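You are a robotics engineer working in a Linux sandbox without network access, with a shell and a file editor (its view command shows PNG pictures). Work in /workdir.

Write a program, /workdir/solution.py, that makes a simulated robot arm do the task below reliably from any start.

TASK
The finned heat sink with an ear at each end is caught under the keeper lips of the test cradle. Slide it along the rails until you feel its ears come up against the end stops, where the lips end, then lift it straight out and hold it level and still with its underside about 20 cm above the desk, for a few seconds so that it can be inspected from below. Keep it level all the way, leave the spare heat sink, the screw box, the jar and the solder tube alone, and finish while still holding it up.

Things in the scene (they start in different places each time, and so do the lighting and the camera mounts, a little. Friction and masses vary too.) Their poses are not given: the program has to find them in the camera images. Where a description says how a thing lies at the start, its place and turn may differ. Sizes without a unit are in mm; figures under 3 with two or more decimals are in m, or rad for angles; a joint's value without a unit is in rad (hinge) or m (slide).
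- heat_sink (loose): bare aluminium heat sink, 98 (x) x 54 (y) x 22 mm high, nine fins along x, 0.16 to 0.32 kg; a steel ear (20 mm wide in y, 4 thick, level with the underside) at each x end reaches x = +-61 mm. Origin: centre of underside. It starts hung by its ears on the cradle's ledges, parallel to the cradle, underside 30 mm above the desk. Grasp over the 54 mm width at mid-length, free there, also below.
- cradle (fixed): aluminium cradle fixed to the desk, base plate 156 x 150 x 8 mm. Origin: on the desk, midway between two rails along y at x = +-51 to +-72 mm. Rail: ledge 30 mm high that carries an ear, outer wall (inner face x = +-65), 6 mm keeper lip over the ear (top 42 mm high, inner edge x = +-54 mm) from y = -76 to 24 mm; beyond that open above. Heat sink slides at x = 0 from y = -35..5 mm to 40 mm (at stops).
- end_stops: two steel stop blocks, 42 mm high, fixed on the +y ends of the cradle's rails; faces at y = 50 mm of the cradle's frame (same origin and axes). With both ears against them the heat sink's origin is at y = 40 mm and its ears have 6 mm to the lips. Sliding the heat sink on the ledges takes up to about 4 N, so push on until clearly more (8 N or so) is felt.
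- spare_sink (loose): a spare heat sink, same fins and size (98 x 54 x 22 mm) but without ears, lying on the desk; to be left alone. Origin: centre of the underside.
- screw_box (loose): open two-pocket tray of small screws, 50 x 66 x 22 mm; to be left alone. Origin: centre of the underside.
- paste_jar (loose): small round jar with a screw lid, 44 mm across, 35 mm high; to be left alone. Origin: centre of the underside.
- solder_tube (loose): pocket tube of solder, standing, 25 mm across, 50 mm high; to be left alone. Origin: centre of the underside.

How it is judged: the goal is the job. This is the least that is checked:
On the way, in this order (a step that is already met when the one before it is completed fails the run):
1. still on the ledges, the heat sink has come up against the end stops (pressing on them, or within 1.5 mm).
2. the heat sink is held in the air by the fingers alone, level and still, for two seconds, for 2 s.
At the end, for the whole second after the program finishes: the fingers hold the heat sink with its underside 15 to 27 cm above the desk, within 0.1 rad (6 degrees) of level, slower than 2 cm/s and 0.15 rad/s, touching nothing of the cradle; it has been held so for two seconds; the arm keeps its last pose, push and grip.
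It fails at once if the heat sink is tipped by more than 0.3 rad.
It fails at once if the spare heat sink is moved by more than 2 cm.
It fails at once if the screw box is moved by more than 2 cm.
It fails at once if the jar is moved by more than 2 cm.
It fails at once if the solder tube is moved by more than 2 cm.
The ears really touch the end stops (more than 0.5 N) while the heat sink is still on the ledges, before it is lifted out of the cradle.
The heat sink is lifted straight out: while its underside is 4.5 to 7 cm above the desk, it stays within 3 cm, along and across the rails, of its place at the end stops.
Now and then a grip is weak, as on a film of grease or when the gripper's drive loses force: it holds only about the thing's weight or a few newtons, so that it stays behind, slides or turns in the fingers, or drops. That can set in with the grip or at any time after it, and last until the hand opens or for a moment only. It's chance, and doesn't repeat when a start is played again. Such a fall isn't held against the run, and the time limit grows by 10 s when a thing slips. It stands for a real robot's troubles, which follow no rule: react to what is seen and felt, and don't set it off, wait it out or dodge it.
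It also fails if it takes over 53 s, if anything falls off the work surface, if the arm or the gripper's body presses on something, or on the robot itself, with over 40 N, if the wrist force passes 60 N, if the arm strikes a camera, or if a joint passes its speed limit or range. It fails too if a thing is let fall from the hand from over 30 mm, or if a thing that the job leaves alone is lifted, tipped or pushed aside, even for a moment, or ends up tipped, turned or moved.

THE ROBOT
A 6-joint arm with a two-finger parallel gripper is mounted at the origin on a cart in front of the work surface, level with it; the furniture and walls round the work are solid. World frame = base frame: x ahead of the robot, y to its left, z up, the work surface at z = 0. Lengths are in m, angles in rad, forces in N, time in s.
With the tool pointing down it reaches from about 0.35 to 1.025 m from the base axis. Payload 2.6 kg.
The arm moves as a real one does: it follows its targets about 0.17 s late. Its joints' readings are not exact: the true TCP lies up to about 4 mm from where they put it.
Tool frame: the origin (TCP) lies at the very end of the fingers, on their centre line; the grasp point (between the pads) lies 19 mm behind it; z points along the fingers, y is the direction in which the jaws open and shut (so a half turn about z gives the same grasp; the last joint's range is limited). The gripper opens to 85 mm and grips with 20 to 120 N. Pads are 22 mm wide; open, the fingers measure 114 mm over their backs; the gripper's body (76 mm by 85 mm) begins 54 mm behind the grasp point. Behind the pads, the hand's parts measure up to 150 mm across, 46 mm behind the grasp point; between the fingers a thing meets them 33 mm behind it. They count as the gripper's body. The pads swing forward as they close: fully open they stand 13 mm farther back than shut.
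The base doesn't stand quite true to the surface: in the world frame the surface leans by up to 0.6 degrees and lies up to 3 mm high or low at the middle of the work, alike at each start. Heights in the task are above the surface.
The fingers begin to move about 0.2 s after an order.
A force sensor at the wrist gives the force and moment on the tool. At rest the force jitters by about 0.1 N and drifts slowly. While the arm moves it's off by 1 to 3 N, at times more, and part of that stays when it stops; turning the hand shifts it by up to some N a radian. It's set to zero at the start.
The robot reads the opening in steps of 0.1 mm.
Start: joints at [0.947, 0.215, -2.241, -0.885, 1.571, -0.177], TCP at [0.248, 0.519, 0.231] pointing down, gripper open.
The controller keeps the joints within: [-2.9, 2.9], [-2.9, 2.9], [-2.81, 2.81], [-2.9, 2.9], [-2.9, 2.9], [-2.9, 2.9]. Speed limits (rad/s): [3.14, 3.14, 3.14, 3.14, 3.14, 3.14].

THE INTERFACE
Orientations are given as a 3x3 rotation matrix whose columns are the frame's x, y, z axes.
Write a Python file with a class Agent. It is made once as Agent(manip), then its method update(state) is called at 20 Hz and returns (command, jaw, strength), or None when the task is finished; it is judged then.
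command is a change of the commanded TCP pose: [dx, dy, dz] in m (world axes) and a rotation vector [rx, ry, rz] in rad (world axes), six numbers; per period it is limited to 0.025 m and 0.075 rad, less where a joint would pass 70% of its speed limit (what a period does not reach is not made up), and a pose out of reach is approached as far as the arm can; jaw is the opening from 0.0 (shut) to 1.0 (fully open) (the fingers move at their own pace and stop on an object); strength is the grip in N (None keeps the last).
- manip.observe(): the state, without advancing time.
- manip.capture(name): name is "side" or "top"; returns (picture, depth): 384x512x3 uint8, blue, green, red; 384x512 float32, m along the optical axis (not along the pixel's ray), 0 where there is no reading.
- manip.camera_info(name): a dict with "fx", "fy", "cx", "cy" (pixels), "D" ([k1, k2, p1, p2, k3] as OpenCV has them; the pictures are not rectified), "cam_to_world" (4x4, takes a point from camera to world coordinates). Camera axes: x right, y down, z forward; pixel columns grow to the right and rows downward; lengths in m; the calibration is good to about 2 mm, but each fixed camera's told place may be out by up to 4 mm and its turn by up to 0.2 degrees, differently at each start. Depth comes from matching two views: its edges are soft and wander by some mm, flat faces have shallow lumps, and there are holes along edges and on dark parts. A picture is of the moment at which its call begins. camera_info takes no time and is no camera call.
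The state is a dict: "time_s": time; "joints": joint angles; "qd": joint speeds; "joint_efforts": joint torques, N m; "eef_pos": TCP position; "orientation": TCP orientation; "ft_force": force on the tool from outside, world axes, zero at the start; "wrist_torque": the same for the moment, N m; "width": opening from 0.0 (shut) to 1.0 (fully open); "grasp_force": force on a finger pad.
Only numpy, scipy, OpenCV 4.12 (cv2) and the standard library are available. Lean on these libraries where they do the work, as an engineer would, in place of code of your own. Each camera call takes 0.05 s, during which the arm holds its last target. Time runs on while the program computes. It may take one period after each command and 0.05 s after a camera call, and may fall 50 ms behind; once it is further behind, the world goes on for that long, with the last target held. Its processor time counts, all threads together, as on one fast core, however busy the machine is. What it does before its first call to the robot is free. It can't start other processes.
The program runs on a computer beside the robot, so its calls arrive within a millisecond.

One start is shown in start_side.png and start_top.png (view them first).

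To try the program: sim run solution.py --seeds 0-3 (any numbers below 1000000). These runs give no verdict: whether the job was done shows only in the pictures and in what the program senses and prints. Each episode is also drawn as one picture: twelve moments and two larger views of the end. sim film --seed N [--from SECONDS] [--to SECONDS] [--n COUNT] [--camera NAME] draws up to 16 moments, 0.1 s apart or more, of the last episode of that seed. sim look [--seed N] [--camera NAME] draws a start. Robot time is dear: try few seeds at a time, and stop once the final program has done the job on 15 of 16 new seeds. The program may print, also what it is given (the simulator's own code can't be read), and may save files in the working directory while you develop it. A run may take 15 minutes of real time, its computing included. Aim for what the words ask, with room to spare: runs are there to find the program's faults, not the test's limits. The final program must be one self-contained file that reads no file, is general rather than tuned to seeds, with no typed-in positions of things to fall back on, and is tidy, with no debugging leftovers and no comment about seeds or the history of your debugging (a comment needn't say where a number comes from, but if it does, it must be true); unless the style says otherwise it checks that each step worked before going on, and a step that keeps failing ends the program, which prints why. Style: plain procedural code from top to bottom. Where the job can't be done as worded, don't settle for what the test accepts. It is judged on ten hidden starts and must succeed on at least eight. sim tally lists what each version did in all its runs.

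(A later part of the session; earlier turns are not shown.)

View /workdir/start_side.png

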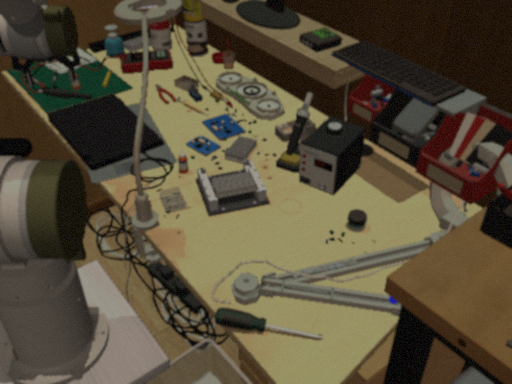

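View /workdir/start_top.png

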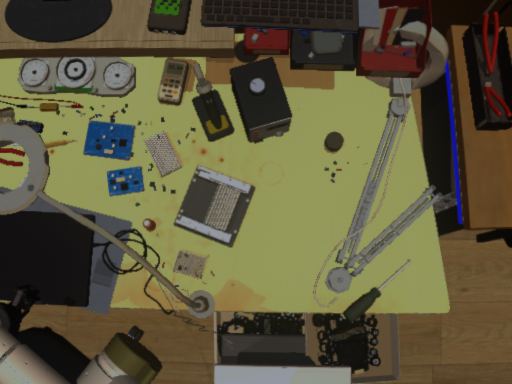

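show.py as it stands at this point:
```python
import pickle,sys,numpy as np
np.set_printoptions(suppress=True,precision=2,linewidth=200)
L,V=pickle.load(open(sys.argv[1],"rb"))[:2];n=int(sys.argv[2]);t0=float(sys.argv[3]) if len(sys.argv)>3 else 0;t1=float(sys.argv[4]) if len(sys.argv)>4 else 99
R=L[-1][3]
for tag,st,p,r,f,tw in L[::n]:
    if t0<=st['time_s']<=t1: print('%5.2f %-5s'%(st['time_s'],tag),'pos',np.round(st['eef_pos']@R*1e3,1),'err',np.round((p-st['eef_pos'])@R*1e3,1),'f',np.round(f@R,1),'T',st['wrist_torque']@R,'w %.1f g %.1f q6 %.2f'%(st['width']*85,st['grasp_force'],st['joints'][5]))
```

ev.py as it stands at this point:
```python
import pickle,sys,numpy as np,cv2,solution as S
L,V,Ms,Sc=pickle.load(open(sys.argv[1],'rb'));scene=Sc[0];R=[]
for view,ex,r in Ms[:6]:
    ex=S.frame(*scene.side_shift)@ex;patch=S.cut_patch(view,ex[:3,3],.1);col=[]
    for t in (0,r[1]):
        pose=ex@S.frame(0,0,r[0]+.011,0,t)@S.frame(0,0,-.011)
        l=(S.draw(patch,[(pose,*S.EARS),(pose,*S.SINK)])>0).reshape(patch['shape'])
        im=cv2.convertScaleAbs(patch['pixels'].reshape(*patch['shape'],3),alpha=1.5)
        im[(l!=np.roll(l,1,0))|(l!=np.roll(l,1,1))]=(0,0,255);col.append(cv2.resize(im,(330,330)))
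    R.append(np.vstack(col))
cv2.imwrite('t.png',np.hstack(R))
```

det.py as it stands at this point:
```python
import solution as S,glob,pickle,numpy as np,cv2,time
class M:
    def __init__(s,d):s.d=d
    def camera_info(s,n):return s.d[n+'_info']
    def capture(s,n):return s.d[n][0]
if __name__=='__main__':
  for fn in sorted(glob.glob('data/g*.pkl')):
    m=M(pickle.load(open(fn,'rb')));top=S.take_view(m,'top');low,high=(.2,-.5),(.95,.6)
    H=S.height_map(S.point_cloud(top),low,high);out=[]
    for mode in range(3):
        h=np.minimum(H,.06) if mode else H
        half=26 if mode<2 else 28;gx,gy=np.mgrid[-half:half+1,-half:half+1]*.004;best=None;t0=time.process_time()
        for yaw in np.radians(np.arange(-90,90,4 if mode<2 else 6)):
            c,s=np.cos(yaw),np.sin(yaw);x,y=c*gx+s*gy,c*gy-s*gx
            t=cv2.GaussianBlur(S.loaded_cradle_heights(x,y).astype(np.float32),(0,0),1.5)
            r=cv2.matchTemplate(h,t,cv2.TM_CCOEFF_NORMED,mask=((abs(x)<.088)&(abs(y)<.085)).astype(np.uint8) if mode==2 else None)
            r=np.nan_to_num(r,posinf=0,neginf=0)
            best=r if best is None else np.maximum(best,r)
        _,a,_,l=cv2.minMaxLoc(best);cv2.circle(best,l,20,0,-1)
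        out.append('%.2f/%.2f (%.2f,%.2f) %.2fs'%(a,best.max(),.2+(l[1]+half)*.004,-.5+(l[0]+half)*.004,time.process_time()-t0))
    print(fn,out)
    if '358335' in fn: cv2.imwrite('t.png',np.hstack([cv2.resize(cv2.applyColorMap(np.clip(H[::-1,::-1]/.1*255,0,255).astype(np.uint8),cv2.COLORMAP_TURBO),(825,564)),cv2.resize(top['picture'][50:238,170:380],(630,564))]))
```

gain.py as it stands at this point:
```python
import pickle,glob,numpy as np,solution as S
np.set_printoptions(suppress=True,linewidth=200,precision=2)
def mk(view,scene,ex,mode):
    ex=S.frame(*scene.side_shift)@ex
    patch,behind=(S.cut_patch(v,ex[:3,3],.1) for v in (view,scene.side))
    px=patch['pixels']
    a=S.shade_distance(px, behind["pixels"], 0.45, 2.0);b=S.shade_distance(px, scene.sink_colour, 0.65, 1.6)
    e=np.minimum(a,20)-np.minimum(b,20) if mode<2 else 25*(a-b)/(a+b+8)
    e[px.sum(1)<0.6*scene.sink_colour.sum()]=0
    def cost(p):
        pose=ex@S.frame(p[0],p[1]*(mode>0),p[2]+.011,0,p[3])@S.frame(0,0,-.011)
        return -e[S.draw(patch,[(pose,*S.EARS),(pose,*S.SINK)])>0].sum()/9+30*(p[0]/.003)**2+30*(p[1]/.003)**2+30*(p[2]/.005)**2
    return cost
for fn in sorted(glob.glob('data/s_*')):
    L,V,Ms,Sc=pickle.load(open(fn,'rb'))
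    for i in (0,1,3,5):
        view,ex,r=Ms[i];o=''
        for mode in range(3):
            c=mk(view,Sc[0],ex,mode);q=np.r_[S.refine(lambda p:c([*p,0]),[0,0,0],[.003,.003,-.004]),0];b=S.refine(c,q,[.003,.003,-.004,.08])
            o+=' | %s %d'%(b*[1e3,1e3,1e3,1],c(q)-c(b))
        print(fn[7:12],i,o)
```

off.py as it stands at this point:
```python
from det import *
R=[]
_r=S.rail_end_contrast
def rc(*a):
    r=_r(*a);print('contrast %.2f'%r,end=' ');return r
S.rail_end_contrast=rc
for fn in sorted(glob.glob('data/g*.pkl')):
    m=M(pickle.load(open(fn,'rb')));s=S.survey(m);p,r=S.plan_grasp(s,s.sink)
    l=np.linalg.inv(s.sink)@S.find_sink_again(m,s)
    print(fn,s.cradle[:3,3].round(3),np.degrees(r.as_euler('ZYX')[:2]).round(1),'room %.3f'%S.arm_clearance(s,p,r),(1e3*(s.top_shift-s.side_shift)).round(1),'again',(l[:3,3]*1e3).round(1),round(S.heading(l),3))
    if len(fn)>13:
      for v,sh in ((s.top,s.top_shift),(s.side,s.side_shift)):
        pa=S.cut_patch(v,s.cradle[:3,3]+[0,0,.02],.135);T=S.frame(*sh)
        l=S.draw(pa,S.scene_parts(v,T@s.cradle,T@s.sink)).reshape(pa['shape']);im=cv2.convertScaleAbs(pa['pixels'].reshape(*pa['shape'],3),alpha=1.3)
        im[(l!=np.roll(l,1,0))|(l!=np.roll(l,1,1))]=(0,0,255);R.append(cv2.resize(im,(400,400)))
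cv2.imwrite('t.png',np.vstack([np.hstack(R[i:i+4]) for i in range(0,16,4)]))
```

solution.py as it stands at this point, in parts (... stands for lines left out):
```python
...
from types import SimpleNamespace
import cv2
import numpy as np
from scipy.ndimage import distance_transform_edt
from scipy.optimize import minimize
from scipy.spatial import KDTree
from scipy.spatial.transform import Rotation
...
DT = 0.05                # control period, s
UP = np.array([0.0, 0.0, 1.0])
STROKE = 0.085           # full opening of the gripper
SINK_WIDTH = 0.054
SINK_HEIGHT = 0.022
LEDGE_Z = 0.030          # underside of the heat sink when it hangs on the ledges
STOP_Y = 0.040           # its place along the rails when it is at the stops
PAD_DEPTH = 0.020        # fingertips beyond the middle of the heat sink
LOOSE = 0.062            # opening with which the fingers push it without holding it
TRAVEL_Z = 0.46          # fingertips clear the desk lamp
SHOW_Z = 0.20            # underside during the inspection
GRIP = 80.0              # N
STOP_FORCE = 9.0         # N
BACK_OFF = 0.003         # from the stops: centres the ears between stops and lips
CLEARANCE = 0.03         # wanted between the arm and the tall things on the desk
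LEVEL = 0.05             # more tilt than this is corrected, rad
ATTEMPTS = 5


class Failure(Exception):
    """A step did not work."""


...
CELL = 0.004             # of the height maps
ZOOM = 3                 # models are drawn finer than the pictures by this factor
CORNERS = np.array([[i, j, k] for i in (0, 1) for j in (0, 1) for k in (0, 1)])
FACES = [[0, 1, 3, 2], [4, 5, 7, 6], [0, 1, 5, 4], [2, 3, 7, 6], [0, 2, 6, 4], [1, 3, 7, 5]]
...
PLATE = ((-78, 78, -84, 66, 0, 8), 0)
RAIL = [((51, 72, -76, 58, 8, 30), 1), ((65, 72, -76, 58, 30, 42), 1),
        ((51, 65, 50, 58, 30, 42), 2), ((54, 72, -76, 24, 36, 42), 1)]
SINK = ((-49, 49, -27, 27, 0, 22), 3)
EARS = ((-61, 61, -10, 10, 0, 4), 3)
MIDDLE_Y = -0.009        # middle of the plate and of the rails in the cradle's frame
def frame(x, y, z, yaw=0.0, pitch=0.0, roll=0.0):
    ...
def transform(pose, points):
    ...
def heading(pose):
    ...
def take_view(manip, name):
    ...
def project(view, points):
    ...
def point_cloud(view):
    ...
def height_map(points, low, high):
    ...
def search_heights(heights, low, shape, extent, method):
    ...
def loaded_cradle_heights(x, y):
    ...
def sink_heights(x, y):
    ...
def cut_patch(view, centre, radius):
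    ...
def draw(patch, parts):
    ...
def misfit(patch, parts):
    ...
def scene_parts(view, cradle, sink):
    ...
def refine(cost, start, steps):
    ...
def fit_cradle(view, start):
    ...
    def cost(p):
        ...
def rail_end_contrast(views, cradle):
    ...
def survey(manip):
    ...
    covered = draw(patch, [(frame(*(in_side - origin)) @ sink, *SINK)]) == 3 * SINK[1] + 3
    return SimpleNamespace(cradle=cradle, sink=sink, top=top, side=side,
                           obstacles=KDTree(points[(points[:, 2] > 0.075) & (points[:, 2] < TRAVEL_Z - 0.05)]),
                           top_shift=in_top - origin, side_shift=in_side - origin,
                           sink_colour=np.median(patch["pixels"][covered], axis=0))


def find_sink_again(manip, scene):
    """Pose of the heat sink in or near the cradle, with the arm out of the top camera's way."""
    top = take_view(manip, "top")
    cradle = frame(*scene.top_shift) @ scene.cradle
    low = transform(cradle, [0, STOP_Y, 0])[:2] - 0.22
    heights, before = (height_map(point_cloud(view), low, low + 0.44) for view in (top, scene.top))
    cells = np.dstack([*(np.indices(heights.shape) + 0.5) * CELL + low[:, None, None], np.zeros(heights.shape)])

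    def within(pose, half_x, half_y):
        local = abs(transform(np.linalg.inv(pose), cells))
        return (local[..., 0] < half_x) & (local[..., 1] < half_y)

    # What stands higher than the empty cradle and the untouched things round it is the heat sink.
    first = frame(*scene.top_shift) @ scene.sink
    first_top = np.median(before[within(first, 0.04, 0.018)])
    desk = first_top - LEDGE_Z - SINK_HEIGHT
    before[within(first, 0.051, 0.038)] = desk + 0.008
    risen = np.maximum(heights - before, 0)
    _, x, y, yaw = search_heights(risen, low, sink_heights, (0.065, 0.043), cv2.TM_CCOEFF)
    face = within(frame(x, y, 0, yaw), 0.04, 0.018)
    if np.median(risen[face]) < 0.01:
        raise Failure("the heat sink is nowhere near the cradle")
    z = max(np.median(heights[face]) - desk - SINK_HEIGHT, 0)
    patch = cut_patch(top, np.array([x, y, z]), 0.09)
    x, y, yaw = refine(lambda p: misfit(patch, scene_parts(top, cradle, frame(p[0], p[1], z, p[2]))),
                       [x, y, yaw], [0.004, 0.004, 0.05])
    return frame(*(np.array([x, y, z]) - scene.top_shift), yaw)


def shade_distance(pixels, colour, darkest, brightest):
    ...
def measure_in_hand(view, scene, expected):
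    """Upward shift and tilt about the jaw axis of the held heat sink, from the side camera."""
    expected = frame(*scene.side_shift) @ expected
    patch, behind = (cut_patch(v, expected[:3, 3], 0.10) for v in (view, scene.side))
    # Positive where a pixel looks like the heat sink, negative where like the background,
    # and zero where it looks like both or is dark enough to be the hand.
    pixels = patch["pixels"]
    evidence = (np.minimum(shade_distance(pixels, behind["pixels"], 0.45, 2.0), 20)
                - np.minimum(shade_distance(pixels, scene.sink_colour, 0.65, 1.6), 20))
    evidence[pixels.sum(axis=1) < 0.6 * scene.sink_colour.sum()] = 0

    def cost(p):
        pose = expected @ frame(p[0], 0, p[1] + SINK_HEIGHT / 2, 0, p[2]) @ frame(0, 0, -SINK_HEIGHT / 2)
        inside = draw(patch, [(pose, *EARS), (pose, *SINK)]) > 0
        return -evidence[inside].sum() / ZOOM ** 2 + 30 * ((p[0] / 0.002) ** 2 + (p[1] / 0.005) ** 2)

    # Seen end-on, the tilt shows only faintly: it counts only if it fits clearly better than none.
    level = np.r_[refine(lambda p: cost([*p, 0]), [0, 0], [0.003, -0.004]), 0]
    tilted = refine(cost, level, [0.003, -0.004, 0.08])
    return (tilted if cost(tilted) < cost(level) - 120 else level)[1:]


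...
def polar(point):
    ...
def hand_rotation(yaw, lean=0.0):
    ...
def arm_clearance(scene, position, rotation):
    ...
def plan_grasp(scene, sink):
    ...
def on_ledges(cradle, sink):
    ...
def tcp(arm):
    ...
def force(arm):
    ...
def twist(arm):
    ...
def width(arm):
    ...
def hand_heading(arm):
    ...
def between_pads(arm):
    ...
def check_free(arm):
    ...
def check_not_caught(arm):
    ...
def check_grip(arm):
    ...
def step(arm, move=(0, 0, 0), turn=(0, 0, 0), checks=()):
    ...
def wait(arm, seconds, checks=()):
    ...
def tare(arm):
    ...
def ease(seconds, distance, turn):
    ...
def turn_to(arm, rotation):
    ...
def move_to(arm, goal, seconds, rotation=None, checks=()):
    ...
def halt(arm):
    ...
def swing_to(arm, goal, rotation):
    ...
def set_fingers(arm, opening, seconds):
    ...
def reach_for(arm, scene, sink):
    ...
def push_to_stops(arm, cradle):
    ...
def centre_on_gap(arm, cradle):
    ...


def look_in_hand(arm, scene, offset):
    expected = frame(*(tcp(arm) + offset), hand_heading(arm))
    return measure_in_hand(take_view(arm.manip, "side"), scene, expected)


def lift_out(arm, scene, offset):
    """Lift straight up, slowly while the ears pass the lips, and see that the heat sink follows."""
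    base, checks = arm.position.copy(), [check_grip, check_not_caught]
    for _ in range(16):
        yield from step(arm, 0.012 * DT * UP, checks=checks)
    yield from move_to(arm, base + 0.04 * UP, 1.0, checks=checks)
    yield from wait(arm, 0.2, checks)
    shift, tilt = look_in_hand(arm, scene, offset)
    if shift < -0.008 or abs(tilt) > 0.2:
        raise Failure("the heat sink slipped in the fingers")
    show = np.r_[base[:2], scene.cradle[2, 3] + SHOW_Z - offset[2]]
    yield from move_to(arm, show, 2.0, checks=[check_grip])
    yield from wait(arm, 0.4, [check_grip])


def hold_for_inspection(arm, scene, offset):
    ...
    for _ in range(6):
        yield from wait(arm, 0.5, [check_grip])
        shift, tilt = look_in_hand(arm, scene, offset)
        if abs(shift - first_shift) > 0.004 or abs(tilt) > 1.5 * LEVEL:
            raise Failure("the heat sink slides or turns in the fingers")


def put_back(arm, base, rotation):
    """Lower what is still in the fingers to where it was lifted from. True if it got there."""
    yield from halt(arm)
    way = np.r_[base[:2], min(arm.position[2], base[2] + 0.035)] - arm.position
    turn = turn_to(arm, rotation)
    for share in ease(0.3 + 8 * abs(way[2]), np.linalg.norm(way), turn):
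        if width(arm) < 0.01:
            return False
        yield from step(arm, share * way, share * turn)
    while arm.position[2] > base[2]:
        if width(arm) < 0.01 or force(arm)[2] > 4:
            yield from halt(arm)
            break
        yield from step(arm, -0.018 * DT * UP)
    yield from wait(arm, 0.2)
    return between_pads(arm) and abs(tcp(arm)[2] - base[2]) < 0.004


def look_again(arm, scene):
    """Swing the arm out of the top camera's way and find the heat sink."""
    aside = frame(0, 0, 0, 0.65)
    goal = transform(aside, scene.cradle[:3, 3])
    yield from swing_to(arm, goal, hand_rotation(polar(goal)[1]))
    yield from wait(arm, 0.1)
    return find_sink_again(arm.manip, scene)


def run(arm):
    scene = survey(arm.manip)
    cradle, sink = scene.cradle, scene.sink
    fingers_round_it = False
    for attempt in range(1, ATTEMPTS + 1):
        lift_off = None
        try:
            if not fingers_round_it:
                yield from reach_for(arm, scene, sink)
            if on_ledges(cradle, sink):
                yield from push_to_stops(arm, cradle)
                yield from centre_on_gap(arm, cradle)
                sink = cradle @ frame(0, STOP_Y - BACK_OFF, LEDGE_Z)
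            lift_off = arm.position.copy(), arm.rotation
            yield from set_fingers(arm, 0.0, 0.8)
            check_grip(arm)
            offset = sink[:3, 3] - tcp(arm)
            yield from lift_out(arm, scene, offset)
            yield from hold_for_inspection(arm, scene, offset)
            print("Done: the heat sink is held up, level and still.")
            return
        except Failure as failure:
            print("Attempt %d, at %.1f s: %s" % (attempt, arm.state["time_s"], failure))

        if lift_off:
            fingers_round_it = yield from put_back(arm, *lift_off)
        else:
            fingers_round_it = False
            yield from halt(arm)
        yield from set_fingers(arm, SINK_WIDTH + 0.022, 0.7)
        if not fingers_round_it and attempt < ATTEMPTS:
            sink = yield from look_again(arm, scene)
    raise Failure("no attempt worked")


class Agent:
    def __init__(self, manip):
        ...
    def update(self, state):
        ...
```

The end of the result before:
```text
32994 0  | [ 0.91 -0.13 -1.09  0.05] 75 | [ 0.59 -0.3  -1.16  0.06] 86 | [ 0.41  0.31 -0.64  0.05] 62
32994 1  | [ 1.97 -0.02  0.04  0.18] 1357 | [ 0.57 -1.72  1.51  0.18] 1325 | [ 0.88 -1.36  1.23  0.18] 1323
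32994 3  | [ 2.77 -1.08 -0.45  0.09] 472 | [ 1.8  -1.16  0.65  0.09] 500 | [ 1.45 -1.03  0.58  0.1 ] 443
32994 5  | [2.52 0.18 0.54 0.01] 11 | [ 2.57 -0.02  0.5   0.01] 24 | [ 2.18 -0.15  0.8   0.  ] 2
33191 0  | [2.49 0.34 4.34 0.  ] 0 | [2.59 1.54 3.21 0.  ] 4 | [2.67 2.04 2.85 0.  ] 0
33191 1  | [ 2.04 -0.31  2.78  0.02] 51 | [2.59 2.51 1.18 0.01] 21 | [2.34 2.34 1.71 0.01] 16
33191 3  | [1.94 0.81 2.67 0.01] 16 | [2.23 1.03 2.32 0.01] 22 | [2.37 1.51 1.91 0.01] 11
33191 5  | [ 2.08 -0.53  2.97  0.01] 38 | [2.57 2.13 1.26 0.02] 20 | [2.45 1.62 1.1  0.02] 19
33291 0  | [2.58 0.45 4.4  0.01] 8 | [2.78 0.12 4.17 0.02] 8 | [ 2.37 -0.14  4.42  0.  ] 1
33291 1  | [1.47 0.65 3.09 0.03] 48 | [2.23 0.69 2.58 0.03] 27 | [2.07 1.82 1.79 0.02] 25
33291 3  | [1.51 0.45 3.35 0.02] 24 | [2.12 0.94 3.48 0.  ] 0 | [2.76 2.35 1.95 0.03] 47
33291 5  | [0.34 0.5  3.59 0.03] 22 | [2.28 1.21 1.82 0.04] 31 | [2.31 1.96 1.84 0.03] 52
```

```bash
cd /workdir; cat > fault2.txt <<'E'
def hold_for_inspection(arm,scene,offset):
    look_in_hand(arm,scene,offset)
    for k in range(5):
        R=Rotation.from_rotvec(-.25*UP);offset=R.apply(offset)
        yield from move_to(arm,arm.position,.7,R*arm.rotation)
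        yield from wait(arm,.4)
        look_in_hand(arm,scene,offset)
E
cat solution.py logger.txt fault2.txt > devfault.py; mkdir -p old; mv data/s_* old/; sim run devfault.py --seeds 14 | tail -12;  sim run devfault.py --seeds 1 | tail -12; sed -i 's/for i in (0,1,3,5)/for i in range(len(Ms))/; s/print(fn\[7:12\],i,o)/print(fn[7:12],i,round(np.degrees(S.heading(ex))),o)/' gain.py; python3 gain.py
```

```text
    lean [ 25.1  24.  180. ] room 0.069
      hand [0.5 0. ]
      hand [0.71 0.05]
      hand [2. 0.]
      hand [1.91 0.  ]
      hand [2.87 0.  ]
      hand [2.06 0.  ]
      hand [1.97 0.  ]
    Done: the heat sink is held up, level and still.
    data/s_32994.pkl
seed 14 drawn, picture: /workdir/pics/film_38_14.png
1 run
    lean [ 31.   0. 180.] room 0.079
      hand [1.14 0.  ]
      hand [1.91 0.05]
      hand [3.25 0.  ]
      hand [4.72 0.  ]
      hand [3.72 0.  ]
      hand [3.48 0.  ]
      hand [3.93 0.  ]
    Done: the heat sink is held up, level and still.
    data/s_35433.pkl
seed 1 drawn, picture: /workdir/pics/film_39_1.png
1 run
32994 0 25  | [ 0.32 -0.18 -1.04  0.04] 83 | [ 0.27 -0.2  -0.81  0.04] 91 | [-0.04 -0.01  0.01  0.05] 66
32994 1 25  | [1.07 0.56 1.04 0.05] 127 | [1.59 0.08 0.74 0.05] 136 | [1.56 0.33 0.75 0.06] 112
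32994 2 11  | [ 2.2   1.63  1.53 -0.  ] 3 | [3.04 0.7  0.92 0.  ] 1 | [ 2.26  0.8   1.25 -0.  ] 1
32994 3 -4  | [ 0.48  0.56  1.9  -0.  ] 6 | [ 1.15  2.62  0.18 -0.  ] 0 | [ 1.04  2.62  0.13 -0.01] 0
32994 4 -18  | [-0.24 -0.06  2.81 -0.03] 35 | [ 0.26  2.8   0.8  -0.02] 19 | [-0.1   3.17  0.49 -0.01] 20
32994 5 -32  | [-0.37  0.45  1.97  0.01] 23 | [-0.48  2.89 -0.15  0.01] 6 | [-0.85  3.52 -0.26  0.01] 7
32994 6 -47  | [-0.07 -0.8   2.29 -0.01] 45 | [-1.42  2.7   0.59 -0.02] 28 | [-1.59  2.49  0.35 -0.02] 33
35433 0 31  | [-0.53  0.19  0.68  0.  ] 6 | [ 0.25  0.48 -0.    0.  ] 1 | [0.08 0.75 0.25 0.01] 5
35433 1 31  | [-2.86  0.19  1.97  0.06] 130 | [-1.25  0.95  1.15  0.06] 142 | [-0.61  1.09  0.62  0.06] 126
35433 2 17  | [-1.63  0.08  3.66  0.01] 31 | [0.82 2.06 2.45 0.  ] 0 | [0.28 1.63 2.14 0.  ] 6
35433 3 2  | [-2.23  0.46  3.95  0.01] 5 | [-0.75  2.8   2.28 -0.  ] 5 | [-0.69  2.93  1.97  0.  ] 0
35433 4 -12  | [-2.1   0.82  3.7   0.  ] 1 | [-1.38  3.09  1.94  0.  ] 9 | [-1.11  3.68  1.45 -0.  ] 9
35433 5 -26  | [-1.29  0.09  3.64 -0.01] 42 | [-1.68  3.7   1.07 -0.02] 26 | [-1.01  3.87  1.15 -0.01] 16
35433 6 -41  | [-0.78  1.26  2.86 -0.02] 42 | [-0.48  3.24  1.49 -0.02] 78 | [-0.73  2.98  1.57 -0.01] 20
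```

```bash
cd /workdir; python3 - <<'E'
s=open('solution.py').read()
def rep(a,b):
    global s
    assert s.count(a)==1,a
    s=s.replace(a,b)
rep('''    expected = frame(*(tcp(arm) + offset), hand_heading(arm))''','''    """The offset is the place of the heat sink's origin in the tool frame, as it was gripped."""
    expected = frame(*(tcp(arm) + arm.rotation.apply(offset)), hand_heading(arm))''')
rep("offset = sink[:3, 3] - tcp(arm)","offset = arm.rotation.inv().apply(sink[:3, 3] - tcp(arm))")
rep('''SHOW_Z - offset[2]]
    yield from move_to(arm, show, 2.0, checks=[check_grip])
    yield from wait(arm, 0.4, [check_grip])
''','''SHOW_Z - arm.rotation.apply(offset)[2]]
    yield from move_to(arm, show, 2.0, checks=[check_grip])


def face_camera(arm, scene):
    """The tilt cannot be judged end-on: if need be, turn the heat sink a little about the vertical."""
    sight = polar(arm.position - scene.side["eye"])[1]
    angle = (hand_heading(arm) - sight + np.pi / 2) % np.pi - np.pi / 2
    if abs(angle) < SIDE_ON:
        turn = Rotation.from_rotvec((np.copysign(SIDE_ON, angle) - angle) * UP)
        yield from move_to(arm, arm.position, 1.0, turn * arm.rotation, [check_grip])
    yield from wait(arm, 0.4, [check_grip])
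''')
rep("            yield from hold_for_inspection(","            yield from face_camera(arm, scene)\n            yield from hold_for_inspection(")
rep("ATTEMPTS = 5","SIDE_ON = 0.87           # least angle between the fins and the side camera's line of sight, rad\nATTEMPTS = 5")
rep('''    return find_sink_again(arm.manip, scene)
''','''    sink = find_sink_again(arm.manip, scene)
    if on_ledges(scene.cradle, sink):
        place = (sink[:3, 3] - scene.cradle[:3, 3]) @ scene.cradle[:3, 1]
        return scene.cradle @ frame(0, place, LEDGE_Z)
    return sink
''')
rep("    # Seen end-on, the tilt shows only faintly: it counts only if it fits clearly better than none.","    # Against grey clutter the tilt shows only faintly: it counts if it fits clearly better than none.")
open('solution.py','w').write(s)
E
cat > fault.txt <<'E'
_hold=hold_for_inspection
_n=[0]
def hold_for_inspection(arm,scene,offset):
    _n[0]+=1
    if _n[0]==1:
        arm.opening=.056
        yield from wait(arm,.2)
        arm.opening=0
        yield from wait(arm,.6,[check_grip])
    yield from _hold(arm,scene,offset)
E
cat solution.py logger.txt > dev.py;cat solution.py logger.txt fault.txt > devfault.py; mv data/s_* old/; sim run devfault.py --seeds 1-2; sim run dev.py --seeds 20-27 | grep -v drawn | awk '/hand \[/{printf "%s",$0;next}{print}' | sed 's/   *hand//g'
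```

```text
seed 1: ran (60.38 s, 0.93 s of it while the program computed)
  peaks (forces smoothed over 0.04 s; joint_speed as a share of its limit): {'wrist_N': 15.74, 'joint_speed': 0.42}
  printed:
    cradle [ 0.5392  0.1153 -0.0021] 31.0
    lean [ 31.   0. 180.] room 0.079
      hand [1.14 0.  ]
    Attempt 1, at 21.8 s: the grip is weak
    refound [0.0185 0.1196 0.0127] -29.9 False
    lean [  1.1  16.  180. ] room 0.036
      hand [-10.44   0.  ]
    Attempt 2, at 34.8 s: the heat sink slipped in the fingers
    Attempt 3, at 39.7 s: the grip is weak
    refound [0.0191 0.1174 0.0134] -29.9 False
    lean [  1.1  16.  180. ] room 0.037
    Attempt 4, at 51.7 s: the grip is weak
      hand [-10.28   0.  ]
    Attempt 5, at 55.8 s: the heat sink slipped in the fingers
    Stopped: no attempt worked
    data/s_35433.pkl
seed 2: ran (43.73 s, 0.78 s of it while the program computed)
  peaks (forces smoothed over 0.04 s; joint_speed as a share of its limit): {'wrist_N': 16.36, 'joint_speed': 0.56}
  printed:
    cradle [4.363e-01 1.389e-01 4.000e-04] -28.1
    lean [-28.1   0.  180. ] room 0.056
      hand [6.02 0.  ]
    Attempt 1, at 19.5 s: the grip is weak
    refound [-0.0013  0.0374  0.0327] -0.3 True
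    lean [-28.1   0.  180. ] room 0.037
      hand [5.98 0.  ]
      hand [4.4 0. ]
      hand [4.19 0.  ]
      hand [4.19 0.  ]
      hand [4.43 0.  ]
      hand [4.37 0.  ]
      hand [4.19 0.  ]
      hand [4.16 0.  ]
    Done: the heat sink is held up, level and still.
    data/s_33893.pkl
seed 1 drawn, picture: /workdir/pics/film_41_1.png
seed 2 drawn, picture: /workdir/pics/film_41_2.png
2 run
seed 20: ran (27.3 s, 0.65 s of it while the program computed)
  peaks (forces smoothed over 0.04 s; joint_speed as a share of its limit): {'wrist_N': 11.71, 'joint_speed': 0.51}
  printed:
    cradle [ 4.785e-01  2.400e-03 -4.000e-04] 1.6
    lean [  1.6   0.  180. ] room 0.127
 [2.25 0.  ] [3.24 0.  ] [3.32 0.  ] [2.94 0.  ] [3.01 0.  ] [3.03 0.  ] [3.31 0.  ] [3.22 0.  ]    Done: the heat sink is held up, level and still.
    data/s_35995.pkl
seed 21: ran (24.53 s, 0.78 s of it while the program computed)
  peaks (forces smoothed over 0.04 s; joint_speed as a share of its limit): {'wrist_N': 14.19, 'joint_speed': 0.44}
  printed:
    cradle [ 0.5413  0.0094 -0.0039] -28.2
    lean [-28.2   0.  180. ] room 0.082
 [-0.55  0.  ] [1.05 0.  ] [1.1 0. ] [0.92 0.  ] [0.92 0.  ] [1.05 0.  ] [1.05 0.  ] [0.98 0.  ]    Done: the heat sink is held up, level and still.
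    data/s_35264.pkl
seed 22: ran (25.83 s, 0.63 s of it while the program computed)
  peaks (forces smoothed over 0.04 s; joint_speed as a share of its limit): {'wrist_N': 11.13, 'joint_speed': 0.43}
  printed:
    cradle [ 5.441e-01  3.010e-02 -2.000e-04] 10.5
    lean [ 10.5   0.  180. ] room 0.094
 [1.21 0.  ] [3.25 0.  ] [3.35 0.  ] [3.28 0.  ] [3.15 0.  ] [3.3 0. ] [3.14 0.  ] [3.21 0.  ]    Done: the heat sink is held up, level and still.
    data/s_35731.pkl
seed 23: ran (25.23 s, 0.68 s of it while the program computed)
  peaks (forces smoothed over 0.04 s; joint_speed as a share of its limit): {'wrist_N': 12.43, 'joint_speed': 0.43}
  printed:
    cradle [ 5.482e-01  1.970e-02 -5.000e-04] -26.7
    lean [-26.7   0.  180. ] room 0.080
 [4. 0.] [2.04 0.  ] [1.81 0.  ] [2.44 0.  ] [2.21 0.  ] [2.02 0.  ] [1.79 0.  ] [1.79 0.  ]    Done: the heat sink is held up, level and still.
    data/s_33717.pkl
seed 24: ran (24.48 s, 0.68 s of it while the program computed)
  peaks (forces smoothed over 0.04 s; joint_speed as a share of its limit): {'wrist_N': 12.82, 'joint_speed': 0.41}
  printed:
    cradle [ 0.5011  0.1593 -0.0031] 0.8
    lean [  0.8   8.  180. ] room 0.069
 [4.09 0.  ] [2.9 0. ] [2.25 0.  ] [2.47 0.  ] [2.25 0.  ] [2.76 0.  ] [2.25 0.  ] [2.25 0.  ]    Done: the heat sink is held up, level and still.
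    data/s_35297.pkl
seed 25: ran (25.45 s, 0.6 s of it while the program computed)
  peaks (forces smoothed over 0.04 s; joint_speed as a share of its limit): {'wrist_N': 11.47, 'joint_speed': 0.46}
  printed:
    cradle [ 0.5169 -0.0233  0.0007] -6.6
    lean [ -6.6   0.  180. ] room 0.136
 [5.32 0.  ] [5.29 0.  ] [5.2 0. ] [5.62 0.  ] [5.15 0.  ] [5.11 0.  ] [5.2 0. ] [5.2 0. ]    Done: the heat sink is held up, level and still.
    data/s_33598.pkl
seed 26: ran (26.24 s, 0.69 s of it while the program computed)
  peaks (forces smoothed over 0.04 s; joint_speed as a share of its limit): {'wrist_N': 11.78, 'joint_speed': 0.53}
  printed:
    cradle [ 0.4678  0.0291 -0.0015] 14.5
    lean [ 14.5   0.  180. ] room 0.116
 [2.02 0.  ] [3.42 0.  ] [3.37 0.  ] [3.48 0.  ] [3.76 0.  ] [3.61 0.  ] [3.21 0.  ] [3.29 0.  ]    Done: the heat sink is held up, level and still.
    data/s_33431.pkl
seed 27: ran (29.84 s, 0.59 s of it while the program computed)
  peaks (forces smoothed over 0.04 s; joint_speed as a share of its limit): {'wrist_N': 15.78, 'joint_speed': 0.44}
  printed:
    cradle [ 5.152e-01  1.412e-01 -5.000e-04] -11.9
    lean [-11.9   0.  180. ] room 0.057
    Attempt 1, at 15.4 s: the grip is weak
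 [4.63 0.  ] [2.85 0.  ] [2.71 0.  ] [2.58 0.  ] [2.72 0.  ] [2.67 0.  ] [2.69 0.  ] [2.64 0.  ]    Done: the heat sink is held up, level and still.
    data/s_34117.pkl
8 run
```

View /workdir/pics/film_41_1.png

```bash
cd /workdir; python3 show.py data/s_35433.pkl 3 31 41 | cut -c1-150; python3 ev.py data/s_35433.pkl
```

View /workdir/t.png

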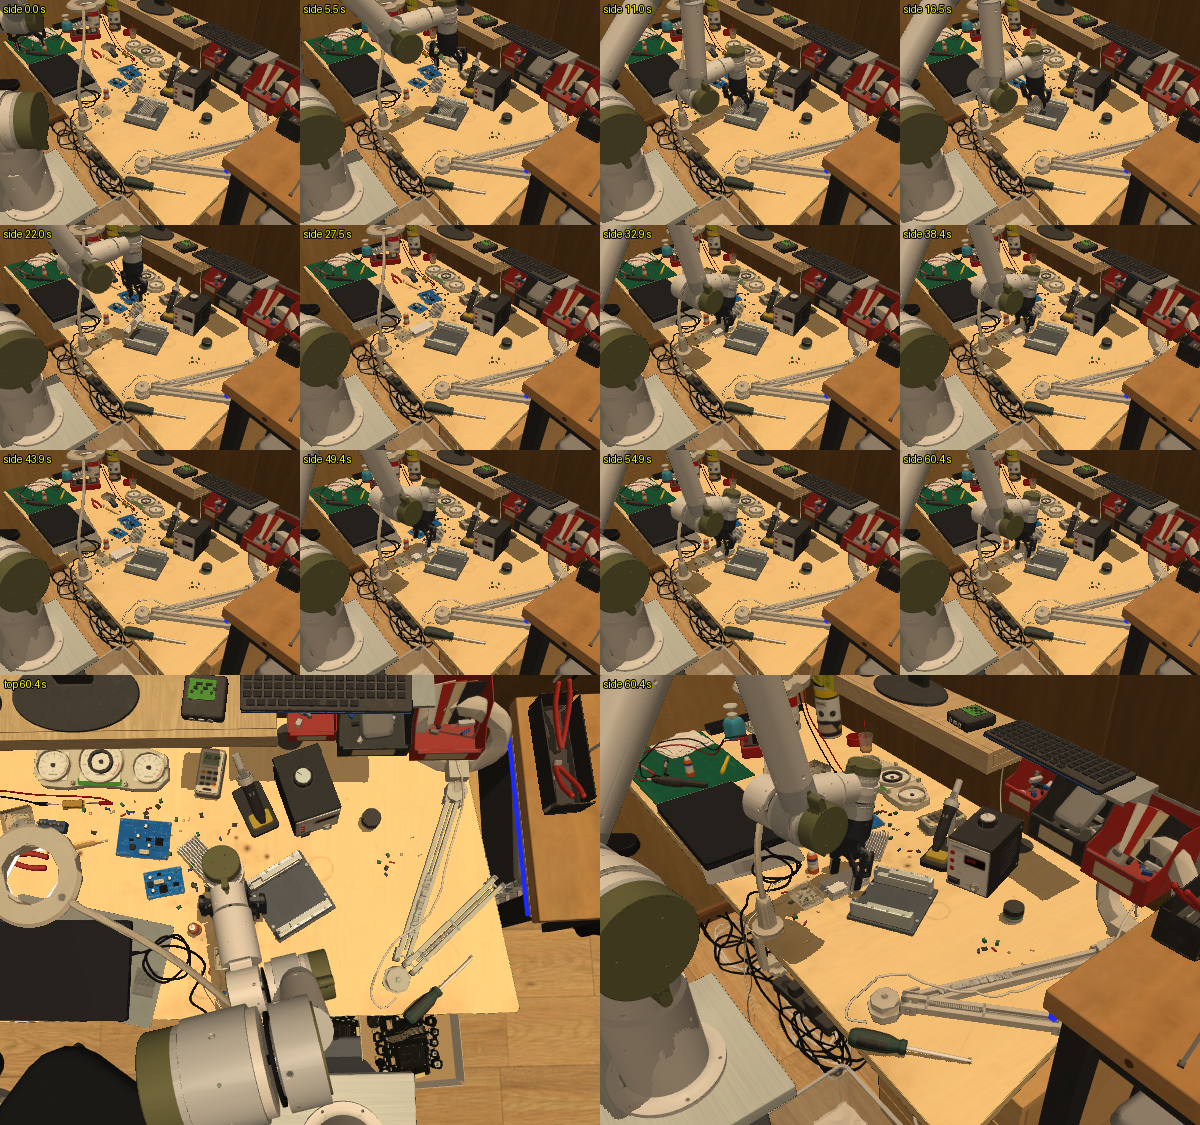

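```text
31.12 reach_fo pos [ 467.  -217.3 -155.5] err [ 3.4 -0.2 10.3] f [ 0.4 -0.2  0.3] T [-0.    0.23  0.01] w 85.0 g 0.0 q6 0.19
31.27 reach_fo pos [ 468.8 -217.2 -147.1] err [ 2.7 -0.4  5.8] f [ 0.4 -0.2 -0.3] T [-0.01  0.23  0.02] w 85.0 g 0.0 q6 0.19
31.42 reach_fo pos [ 469.8 -217.1 -141.8] err [ 2.  -0.5  1.5] f [ 0.1 -0.  -0.5] T [-0.01  0.23  0.02] w 85.0 g 0.0 q6 0.20
31.57 reach_fo pos [ 470.3 -217.1 -139.7] err [ 1.5 -0.5 -0.5] f [-0.1  0.   0.1] T [-0.    0.21  0.02] w 85.0 g 0.0 q6 0.20
31.72 reach_fo pos [ 470.5 -217.3 -139.5] err [ 1.3 -0.3 -0.8] f [-0.3 -0.1  0.1] T [-0.01  0.21  0.  ] w 85.0 g 0.0 q6 0.20
31.87 reach_fo pos [ 471.4 -217.5 -140. ] err [ 0.5 -0.1 -0.2] f [-0.3 -0.3 -0.4] T [0.   0.22 0.02] w 85.0 g 0.0 q6 0.20
32.02 set_fing pos [ 471.6 -217.5 -140.1] err [0. 0. 0.] f [ 0.  -0.1  0.1] T [0.01 0.22 0.  ] w 85.0 g 0.0 q6 0.20
32.17 set_fing pos [ 471.7 -217.5 -140.1] err [-0.1  0.   0. ] f [-0.  -0.1 -0.2] T [0.01 0.21 0.  ] w 85.0 g 0.0 q6 0.20
32.32 set_fing pos [ 471.8 -217.6 -140.1] err [-0.2  0.   0. ] f [-0.3  0.4  0. ] T [-0.01  0.22  0.03] w 72.9 g 0.0 q6 0.20
32.47 set_fing pos [ 472.2 -217.8 -140.9] err [-0.8  0.3  0.8] f [-15.    3.1 -24.5] T [-0.63 -2.68  0.01] w 51.6 g 78.3 q6 0.20
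32.62 set_fing pos [ 472.6 -217.6 -141.1] err [-1.2  0.1  1. ] f [-0.8  1.2 -2. ] T [-0.18  0.07  0.02] w 51.4 g 85.0 q6 0.20
32.77 set_fing pos [ 472.6 -217.6 -141.1] err [-1.2  0.1  1. ] f [-2.3  1.2 -5.1] T [-0.2  -0.21  0.01] w 51.4 g 85.3 q6 0.20
32.92 lift_out pos [ 472.6 -217.6 -141.1] err [-1.7  0.1 -0.7] f [-1.9  1.5 -5.1] T [-0.2  -0.19  0.03] w 51.4 g 85.3 q6 0.20
33.07 lift_out pos [ 472.7 -217.6 -141.1] err [-2.2  0.1 -2.4] f [-2.   1.2 -5.1] T [-0.2  -0.18  0.01] w 51.4 g 85.3 q6 0.20
33.22 lift_out pos [ 472.4 -217.7 -141.1] err [-2.4  0.1 -4.2] f [ 1.   0.1 -0.8] T [0.01 0.43 0.01] w 51.4 g 84.8 q6 0.20
33.37 lift_out pos [ 470.9 -217.5 -142.6] err [-1.4 -0.  -4.4] f [0.9 0.5 3.2] T [-0.01  0.37  0.02] w 51.4 g 84.4 q6 0.20
33.52 lift_out pos [ 470.8 -217.7 -146.1] err [-1.8  0.2 -2.6] f [0.7 0.2 3.1] T [0.   0.36 0.  ] w 51.4 g 84.4 q6 0.20
33.67 lift_out pos [ 470.5 -217.8 -148.7] err [-1.8  0.3 -0.9] f [1.1 0.1 3.2] T [0.01 0.36 0.  ] w 51.4 g 84.4 q6 0.20
33.82 lift_out pos [ 470.3 -217.8 -150.2] err [-2.3  0.3 -2.1] f [ 1.5 -0.   2.8] T [-0.    0.39  0.02] w 51.4 g 84.4 q6 0.20
33.97 lift_out pos [ 468.5 -217.5 -151.1] err [-2.4 -0.  -7.5] f [1.4 0.7 3.5] T [0.   0.37 0.02] w 51.4 g 84.4 q6 0.20
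34.12 lift_out pos [ 467.  -217.5 -156.1] err [ -3.2  -0.  -10.5] f [ 0.7 -0.   3.4] T [0.01 0.35 0.  ] w 51.4 g 84.4 q6 0.20
34.27 lift_out pos [ 465.  -217.6 -163.8] err [-3.2  0.  -9.9] f [0.6 0.2 3.3] T [0.01 0.37 0.02] w 51.4 g 84.4 q6 0.20
34.42 lift_out pos [ 463.  -217.6 -171.5] err [-2.3  0.1 -6.2] f [0.9 0.  3.4] T [ 0.01  0.34 -0.01] w 51.4 g 84.4 q6 0.20
34.57 lift_out pos [ 461.4 -217.6 -176.5] err [-0.9  0.  -2. ] f [0.7 0.2 2.4] T [0.   0.37 0.01] w 51.4 g 84.4 q6 0.20
34.72 lift_out pos [ 460.6 -217.5 -178.1] err [-0.1 -0.1 -0.5] f [1.1 0.3 3.1] T [0.   0.37 0.  ] w 51.4 g 84.4 q6 0.20
34.92 put_back pos [ 460.3 -217.4 -178. ] err [ 0.1 -0.   0.1] f [1.1 0.4 3. ] T [-0.    0.37  0.01] w 51.4 g 84.4 q6 0.20
35.07 put_back pos [ 460.3 -217.4 -178. ] err [ 1.1 -0.1  2.7] f [1.3 0.4 2.8] T [-0.02  0.37  0.01] w 51.4 g 84.4 q6 0.19
35.22 put_back pos [ 460.4 -217.4 -178.1] err [ 1.6 -0.1  4.3] f [0.6 0.7 3. ] T [-0.01  0.32  0.02] w 51.4 g 84.4 q6 0.19
35.37 put_back pos [ 461.4 -217.5 -175.7] err [ 1.3 -0.1  4.5] f [0.7 0.2 3.4] T [-0.01  0.34  0.01] w 51.4 g 84.4 q6 0.19
35.52 put_back pos [ 462.3 -217.5 -172.7] err [ 1.2 -0.   4.1] f [1.2 0.7 2.7] T [-0.01  0.39  0.01] w 51.4 g 84.4 q6 0.19
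35.67 put_back pos [ 463.1 -217.4 -169.6] err [ 1.1 -0.1  3.6] f [1.3 0.  2.4] T [-0.    0.38  0.01] w 51.4 g 84.4 q6 0.19
35.82 put_back pos [ 463.9 -217.3 -166.8] err [ 1.  -0.2  3.5] f [1.  0.6 2.8] T [-0.02  0.38  0.01] w 51.4 g 84.4 q6 0.19
35.97 put_back pos [ 464.7 -217.3 -164.2] err [ 1.  -0.2  3.5] f [0.7 0.3 2.5] T [0.   0.38 0.02] w 51.4 g 84.4 q6 0.19
36.12 put_back pos [ 465.4 -217.3 -161.6] err [ 1.  -0.2  3.5] f [0.5 0.4 3.1] T [-0.01  0.36  0.  ] w 51.4 g 84.4 q6 0.19
36.27 put_back pos [ 466.1 -217.3 -159. ] err [ 1.1 -0.2  3.4] f [0.6 0.1 2.8] T [ 0.01  0.37 -0.  ] w 51.4 g 84.4 q6 0.19
36.42 put_back pos [ 466.7 -217.3 -156.3] err [ 1.2 -0.2  3.4] f [1.4 0.9 2.9] T [-0.    0.37  0.  ] w 51.4 g 84.4 q6 0.19
36.57 put_back pos [ 467.3 -217.3 -153.6] err [ 1.3 -0.3  3.2] f [1.3 0.2 2.9] T [0.01 0.37 0.01] w 51.4 g 84.4 q6 0.19
36.72 put_back pos [ 468.  -217.2 -150.9] err [ 1.4 -0.3  3.1] f [1.  0.4 2.9] T [-0.    0.37 -0.  ] w 51.4 g 84.4 q6 0.19
36.87 put_back pos [ 468.5 -217.2 -148.2] err [ 1.6 -0.3  3. ] f [1.1 0.5 2.7] T [-0.    0.35  0.01] w 51.4 g 84.4 q6 0.19
37.02 put_back pos [ 469.8 -217.3 -146.1] err [ 1.1 -0.2  3.5] f [1.1 0.6 2.4] T [-0.01  0.37 -0.01] w 51.4 g 84.4 q6 0.19
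37.17 put_back pos [ 470.7 -217.3 -143.5] err [ 0.9 -0.2  3.5] f [ 1.1 -0.   2.8] T [0.   0.37 0.01] w 51.4 g 84.4 q6 0.19
37.32 put_back pos [ 471.5 -217.4 -141. ] err [ 0.1 -0.2  1. ] f [ 1.  -0.1  2.9] T [-0.    0.38  0.01] w 51.4 g 84.4 q6 0.19
37.47 set_fing pos [ 472.3 -217.6 -141. ] err [-0.7  0.1  1. ] f [-2.4  0.6 -3.6] T [-0.05 -0.26  0.02] w 51.4 g 85.1 q6 0.19
37.62 set_fing pos [ 472.4 -217.6 -141. ] err [-0.8  0.1  1. ] f [-3.1  0.6 -5.3] T [-0.1  -0.46  0.01] w 51.4 g 85.3 q6 0.19
37.77 set_fing pos [ 472.3 -217.6 -140.5] err [-0.7  0.   0.5] f [ 0.4  0.4 -0.1] T [0.01 0.24 0.02] w 71.3 g 0.0 q6 0.19
37.92 set_fing pos [ 472.2 -217.5 -140.4] err [-0.6 -0.   0.4] f [ 0.2  0.1 -0.2] T [-0.01  0.21  0.01] w 76.0 g 0.0 q6 0.19
38.07 set_fing pos [ 472.2 -217.5 -140.3] err [-0.6 -0.   0.3] f [0.4 0.  0.2] T [-0.01  0.21  0.  ] w 76.0 g 0.0 q6 0.19
38.22 set_fing pos [ 472.1 -217.5 -140.3] err [-0.5 -0.1  0.3] f [0.3 0.1 0.2] T [0.01 0.23 0.02] w 76.0 g 0.0 q6 0.19
38.37 set_fing pos [ 472.1 -217.5 -140.3] err [-0.5 -0.   0.3] f [0.3 0.4 0. ] T [0.   0.23 0.01] w 70.3 g 0.0 q6 0.19
38.52 set_fing pos [ 472.6 -217.6 -141.2] err [-1.   0.   1.2] f [0.9 0.6 2.5] T [-0.04  0.26  0.03] w 51.4 g 84.7 q6 0.19
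38.67 set_fing pos [ 472.6 -217.6 -141. ] err [-1.   0.1  1. ] f [-3.1  0.6 -8.5] T [-0.13 -0.42 -0.  ] w 51.4 g 86.0 q6 0.19
38.82 set_fing pos [ 472.6 -217.6 -141. ] err [-1.   0.1  1. ] f [-2.5  0.6 -6.9] T [-0.11 -0.29  0.01] w 51.4 g 85.8 q6 0.19
38.97 lift_out pos [ 472.6 -217.6 -141. ] err [-1.3  0.1 -0.2] f [-2.4  0.8 -7.1] T [-0.09 -0.31  0.01] w 51.4 g 85.8 q6 0.19
39.12 lift_out pos [ 472.6 -217.6 -141. ] err [-1.8  0.1 -1.9] f [-2.5  0.5 -7.2] T [-0.1  -0.29  0.01] w 51.4 g 85.8 q6 0.19
39.27 lift_out pos [ 472.6 -217.6 -141. ] err [-2.3  0.1 -3.6] f [-1.   0.2 -5.2] T [-0.04  0.    0.  ] w 51.4 g 85.7 q6 0.19
39.42 lift_out pos [ 470.8 -217.3 -140.9] err [-1.  -0.3 -5.5] f [0.5 0.2 3.3] T [0.01 0.33 0.01] w 51.4 g 84.7 q6 0.19
39.57 lift_out pos [ 470.8 -217.5 -144.6] err [-1.5 -0.1 -3.5] f [1.1 0.  2.8] T [0.01 0.38 0.02] w 51.4 g 84.7 q6 0.19
39.72 put_back pos [ 470.6 -217.6 -147.5] err [0. 0. 0.] f [ 0.7 -0.1  2.6] T [-0.    0.33  0.02] w 52.9 g 29.9 q6 0.19
39.87 put_back pos [ 470.5 -217.7 -148.9] err [-0.4  0.1  1.5] f [0.8 0.1 2.7] T [0.03 0.42 0.  ] w 51.0 g 87.2 q6 0.19
40.02 put_back pos [ 470.5 -217.6 -148.9] err [-0.9  0.1  1.7] f [1.1 0.3 3. ] T [ 0.01  0.37 -0.  ] w 51.0 g 87.2 q6 0.19
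40.17 put_back pos [ 470.5 -217.6 -148.9] err [-0.2  0.1  4.2] f [0.9 0.  2.6] T [0.02 0.38 0.  ] w 51.0 g 87.2 q6 0.19
40.32 put_back pos [ 470.5 -217.6 -147.4] err [0.5 0.1 5.3] f [0.8 0.1 2.7] T [0.01 0.37 0.02] w 51.0 g 87.2 q6 0.19
40.47 put_back pos [ 472.2 -217.8 -145.6] err [-1.1  0.3  0.3] f [ -5.3   0.6 -10.3] T [-0.43 -0.86  0.18] w 51.0 g 88.7 q6 0.20
40.62 put_back pos [ 472.6 -217.8 -145.6] err [-1.5  0.3  0.4] f [ -5.8   0.3 -13.3] T [-0.4  -0.96  0.17] w 51.0 g 89.1 q6 0.20
40.77 set_fing pos [ 472.6 -217.8 -145.6] err [-1.5  0.3  0.4] f [ -6.1   0.1 -13.9] T [-0.42 -1.05  0.19] w 51.0 g 89.2 q6 0.20
40.92 set_fing pos [ 471.6 -217.6 -144. ] err [-0.6  0.  -1.3] f [ 0.8  0.1 -0.2] T [-0.03  0.25  0.02] w 56.9 g 0.0 q6 0.19
```

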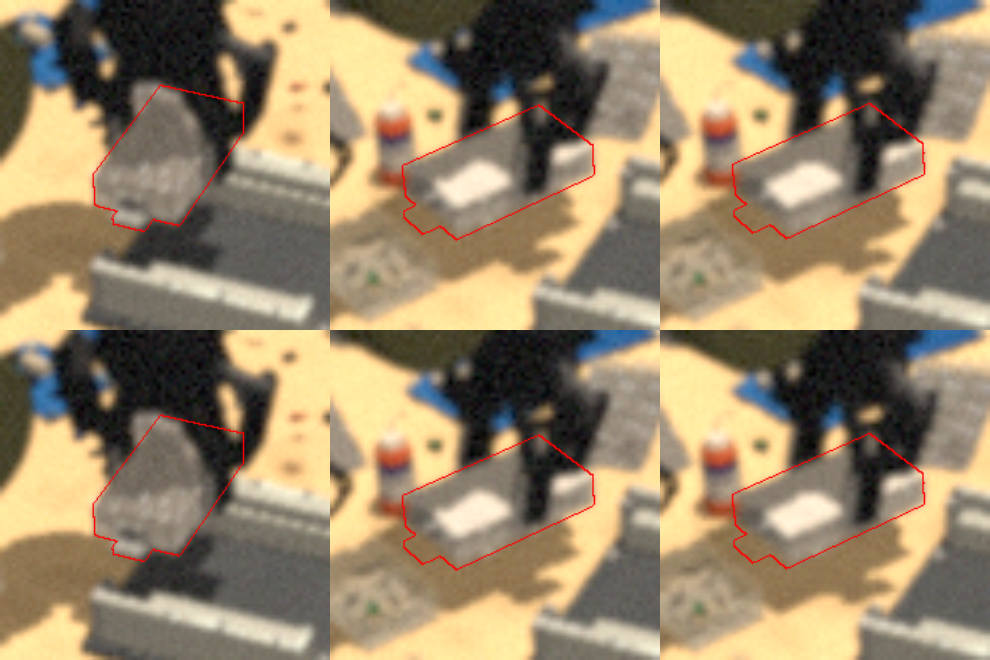

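```bash
cd /workdir; python3 - <<'E'
s=open('solution.py').read()
def rep(a,b):
    global s
    assert s.count(a)==1,a
    s=s.replace(a,b)
a=s.index('def lift_out');b=s.index('def put_back')
s=s[:a]+'''def lift_out(arm, scene, offset, slack):
    """Lift straight up, slowly while the ears pass the lips, and see that the heat sink follows."""
    base, checks = arm.position.copy(), [check_grip, check_not_caught]
    for _ in range(16):
        yield from step(arm, 0.012 * DT * UP, checks=checks)
    yield from move_to(arm, base + 0.04 * UP, 1.0, checks=checks)
    yield from wait(arm, 0.2, checks)
    shift, tilt = look_in_hand(arm, scene, offset)
    if shift < -slack or abs(tilt) > 0.2:
        raise Failure("the heat sink slipped in the fingers")
    show = np.r_[base[:2], scene.cradle[2, 3] + SHOW_Z - arm.rotation.apply(offset)[2]]
    yield from move_to(arm, show, 2.0, checks=[check_grip])


def correct_tilt(arm, scene, tilt):
    """Level the heat sink. Seen end-on its tilt is uncertain, so then it is only turned for a better look."""
    sight = polar(arm.position - scene.side["eye"])[1]
    angle = (hand_heading(arm) - sight + np.pi / 2) % np.pi - np.pi / 2
    if abs(angle) < SIDE_ON - 0.05:
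        print("Turning the heat sink to see whether it is level.")
        turn = (np.copysign(SIDE_ON, angle) - angle) * UP
    else:
        print("Levelling the heat sink by %.2f rad." % tilt)
        turn = -tilt * frame(0, 0, 0, hand_heading(arm))[:3, 1]
    yield from move_to(arm, arm.position, 0.9, Rotation.from_rotvec(turn) * arm.rotation, [check_grip])


def hold_for_inspection(arm, scene, offset):
    """Hold still until the heat sink has been seen level and unmoved for the whole inspection."""
    for corrections_left in (3, 2, 1, 0):
        yield from wait(arm, 0.4, [check_grip])
        first_shift, tilt = look_in_hand(arm, scene, offset)
        since = arm.state["time_s"]
        while abs(tilt) < LEVEL:
            if arm.state["time_s"] - since > SHOW_TIME:
                return
            yield from wait(arm, 0.5, [check_grip])
            shift, tilt = look_in_hand(arm, scene, offset)
            if abs(shift - first_shift) > 0.004:
                raise Failure("the heat sink slides in the fingers")
        if corrections_left:
            yield from correct_tilt(arm, scene, tilt)
    raise Failure("the heat sink does not stay level")


'''+s[b:]
rep("            yield from face_camera(arm, scene)\n","")
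rep("            yield from lift_out(arm, scene, offset)\n","            # Off the ledges, its height is known only roughly, from the depth picture.\n            yield from lift_out(arm, scene, offset, 0.008 if on_ledges(cradle, sink) else 0.02)\n")
rep("GRIP = 80.0 ","SHOW_TIME = 3.0          # s\nGRIP = 80.0 ")
rep("def find_sink_again",'''def fin_texture(view, sink):
    """Strength of the fine pattern on the upper face of the heat sink."""
    x, y = np.meshgrid(np.r_[-0.035:0.035:30j], np.r_[-0.016:0.016:14j])
    pixels = project(view, transform(sink, np.dstack([x, y, np.full_like(x, SINK_HEIGHT)])))
    pattern = abs(cv2.Laplacian(np.log(view["picture"].mean(axis=2).astype(np.float32) + 5), -1))
    return np.median(cv2.remap(pattern, pixels.astype(np.float32), None, cv2.INTER_NEAREST))


def find_sink_again''')
open('solution.py','w').write(s)
E
cat > tex.py <<'E'
from det import *
o=[]
for fn in sorted(glob.glob('data/g*.pkl')):
    s=S.survey(M(pickle.load(open(fn,'rb'))));o.append(round(float(S.fin_texture(s.top,S.frame(*s.top_shift)@s.sink)),3))
print(o)
for fn in glob.glob('data/s_*')+glob.glob('old/*'):
    L,V,Ms,Sc=pickle.load(open(fn,'rb'));s=Sc[0];o=[S.fin_texture(s.top,S.frame(*s.top_shift)@s.sink)]
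    for n,st,v in V[2:]:
        if n=='top':
            S.take_view=lambda m,n:v
            o.append(S.fin_texture(v,S.frame(*s.top_shift)@S.find_sink_again(None,s)))
    print(fn,np.round(o,3))
E
python3 tex.py
```

```text
[0.239, 0.252, 0.339, 0.226, 0.104, 0.204, 0.082, 0.169, 0.211, 0.423, 0.274, 0.196, 0.467, 0.236, 0.402, 0.13]
data/s_34117.pkl [0.261]
data/s_33431.pkl [0.201]
data/s_33893.pkl [0.339 0.382]
data/s_33598.pkl [0.325]
data/s_33717.pkl [0.343]
data/s_35433.pkl [0.252 0.006 0.006]
data/s_35297.pkl [0.103]
data/s_35995.pkl [0.288]
data/s_35731.pkl [0.249]
data/s_35264.pkl [0.29]
old/s_35433.pkl [0.252]
old/s_33291.pkl [0.196]
old/s_32994.pkl [0.14]
old/s_33191.pkl [0.275]
```

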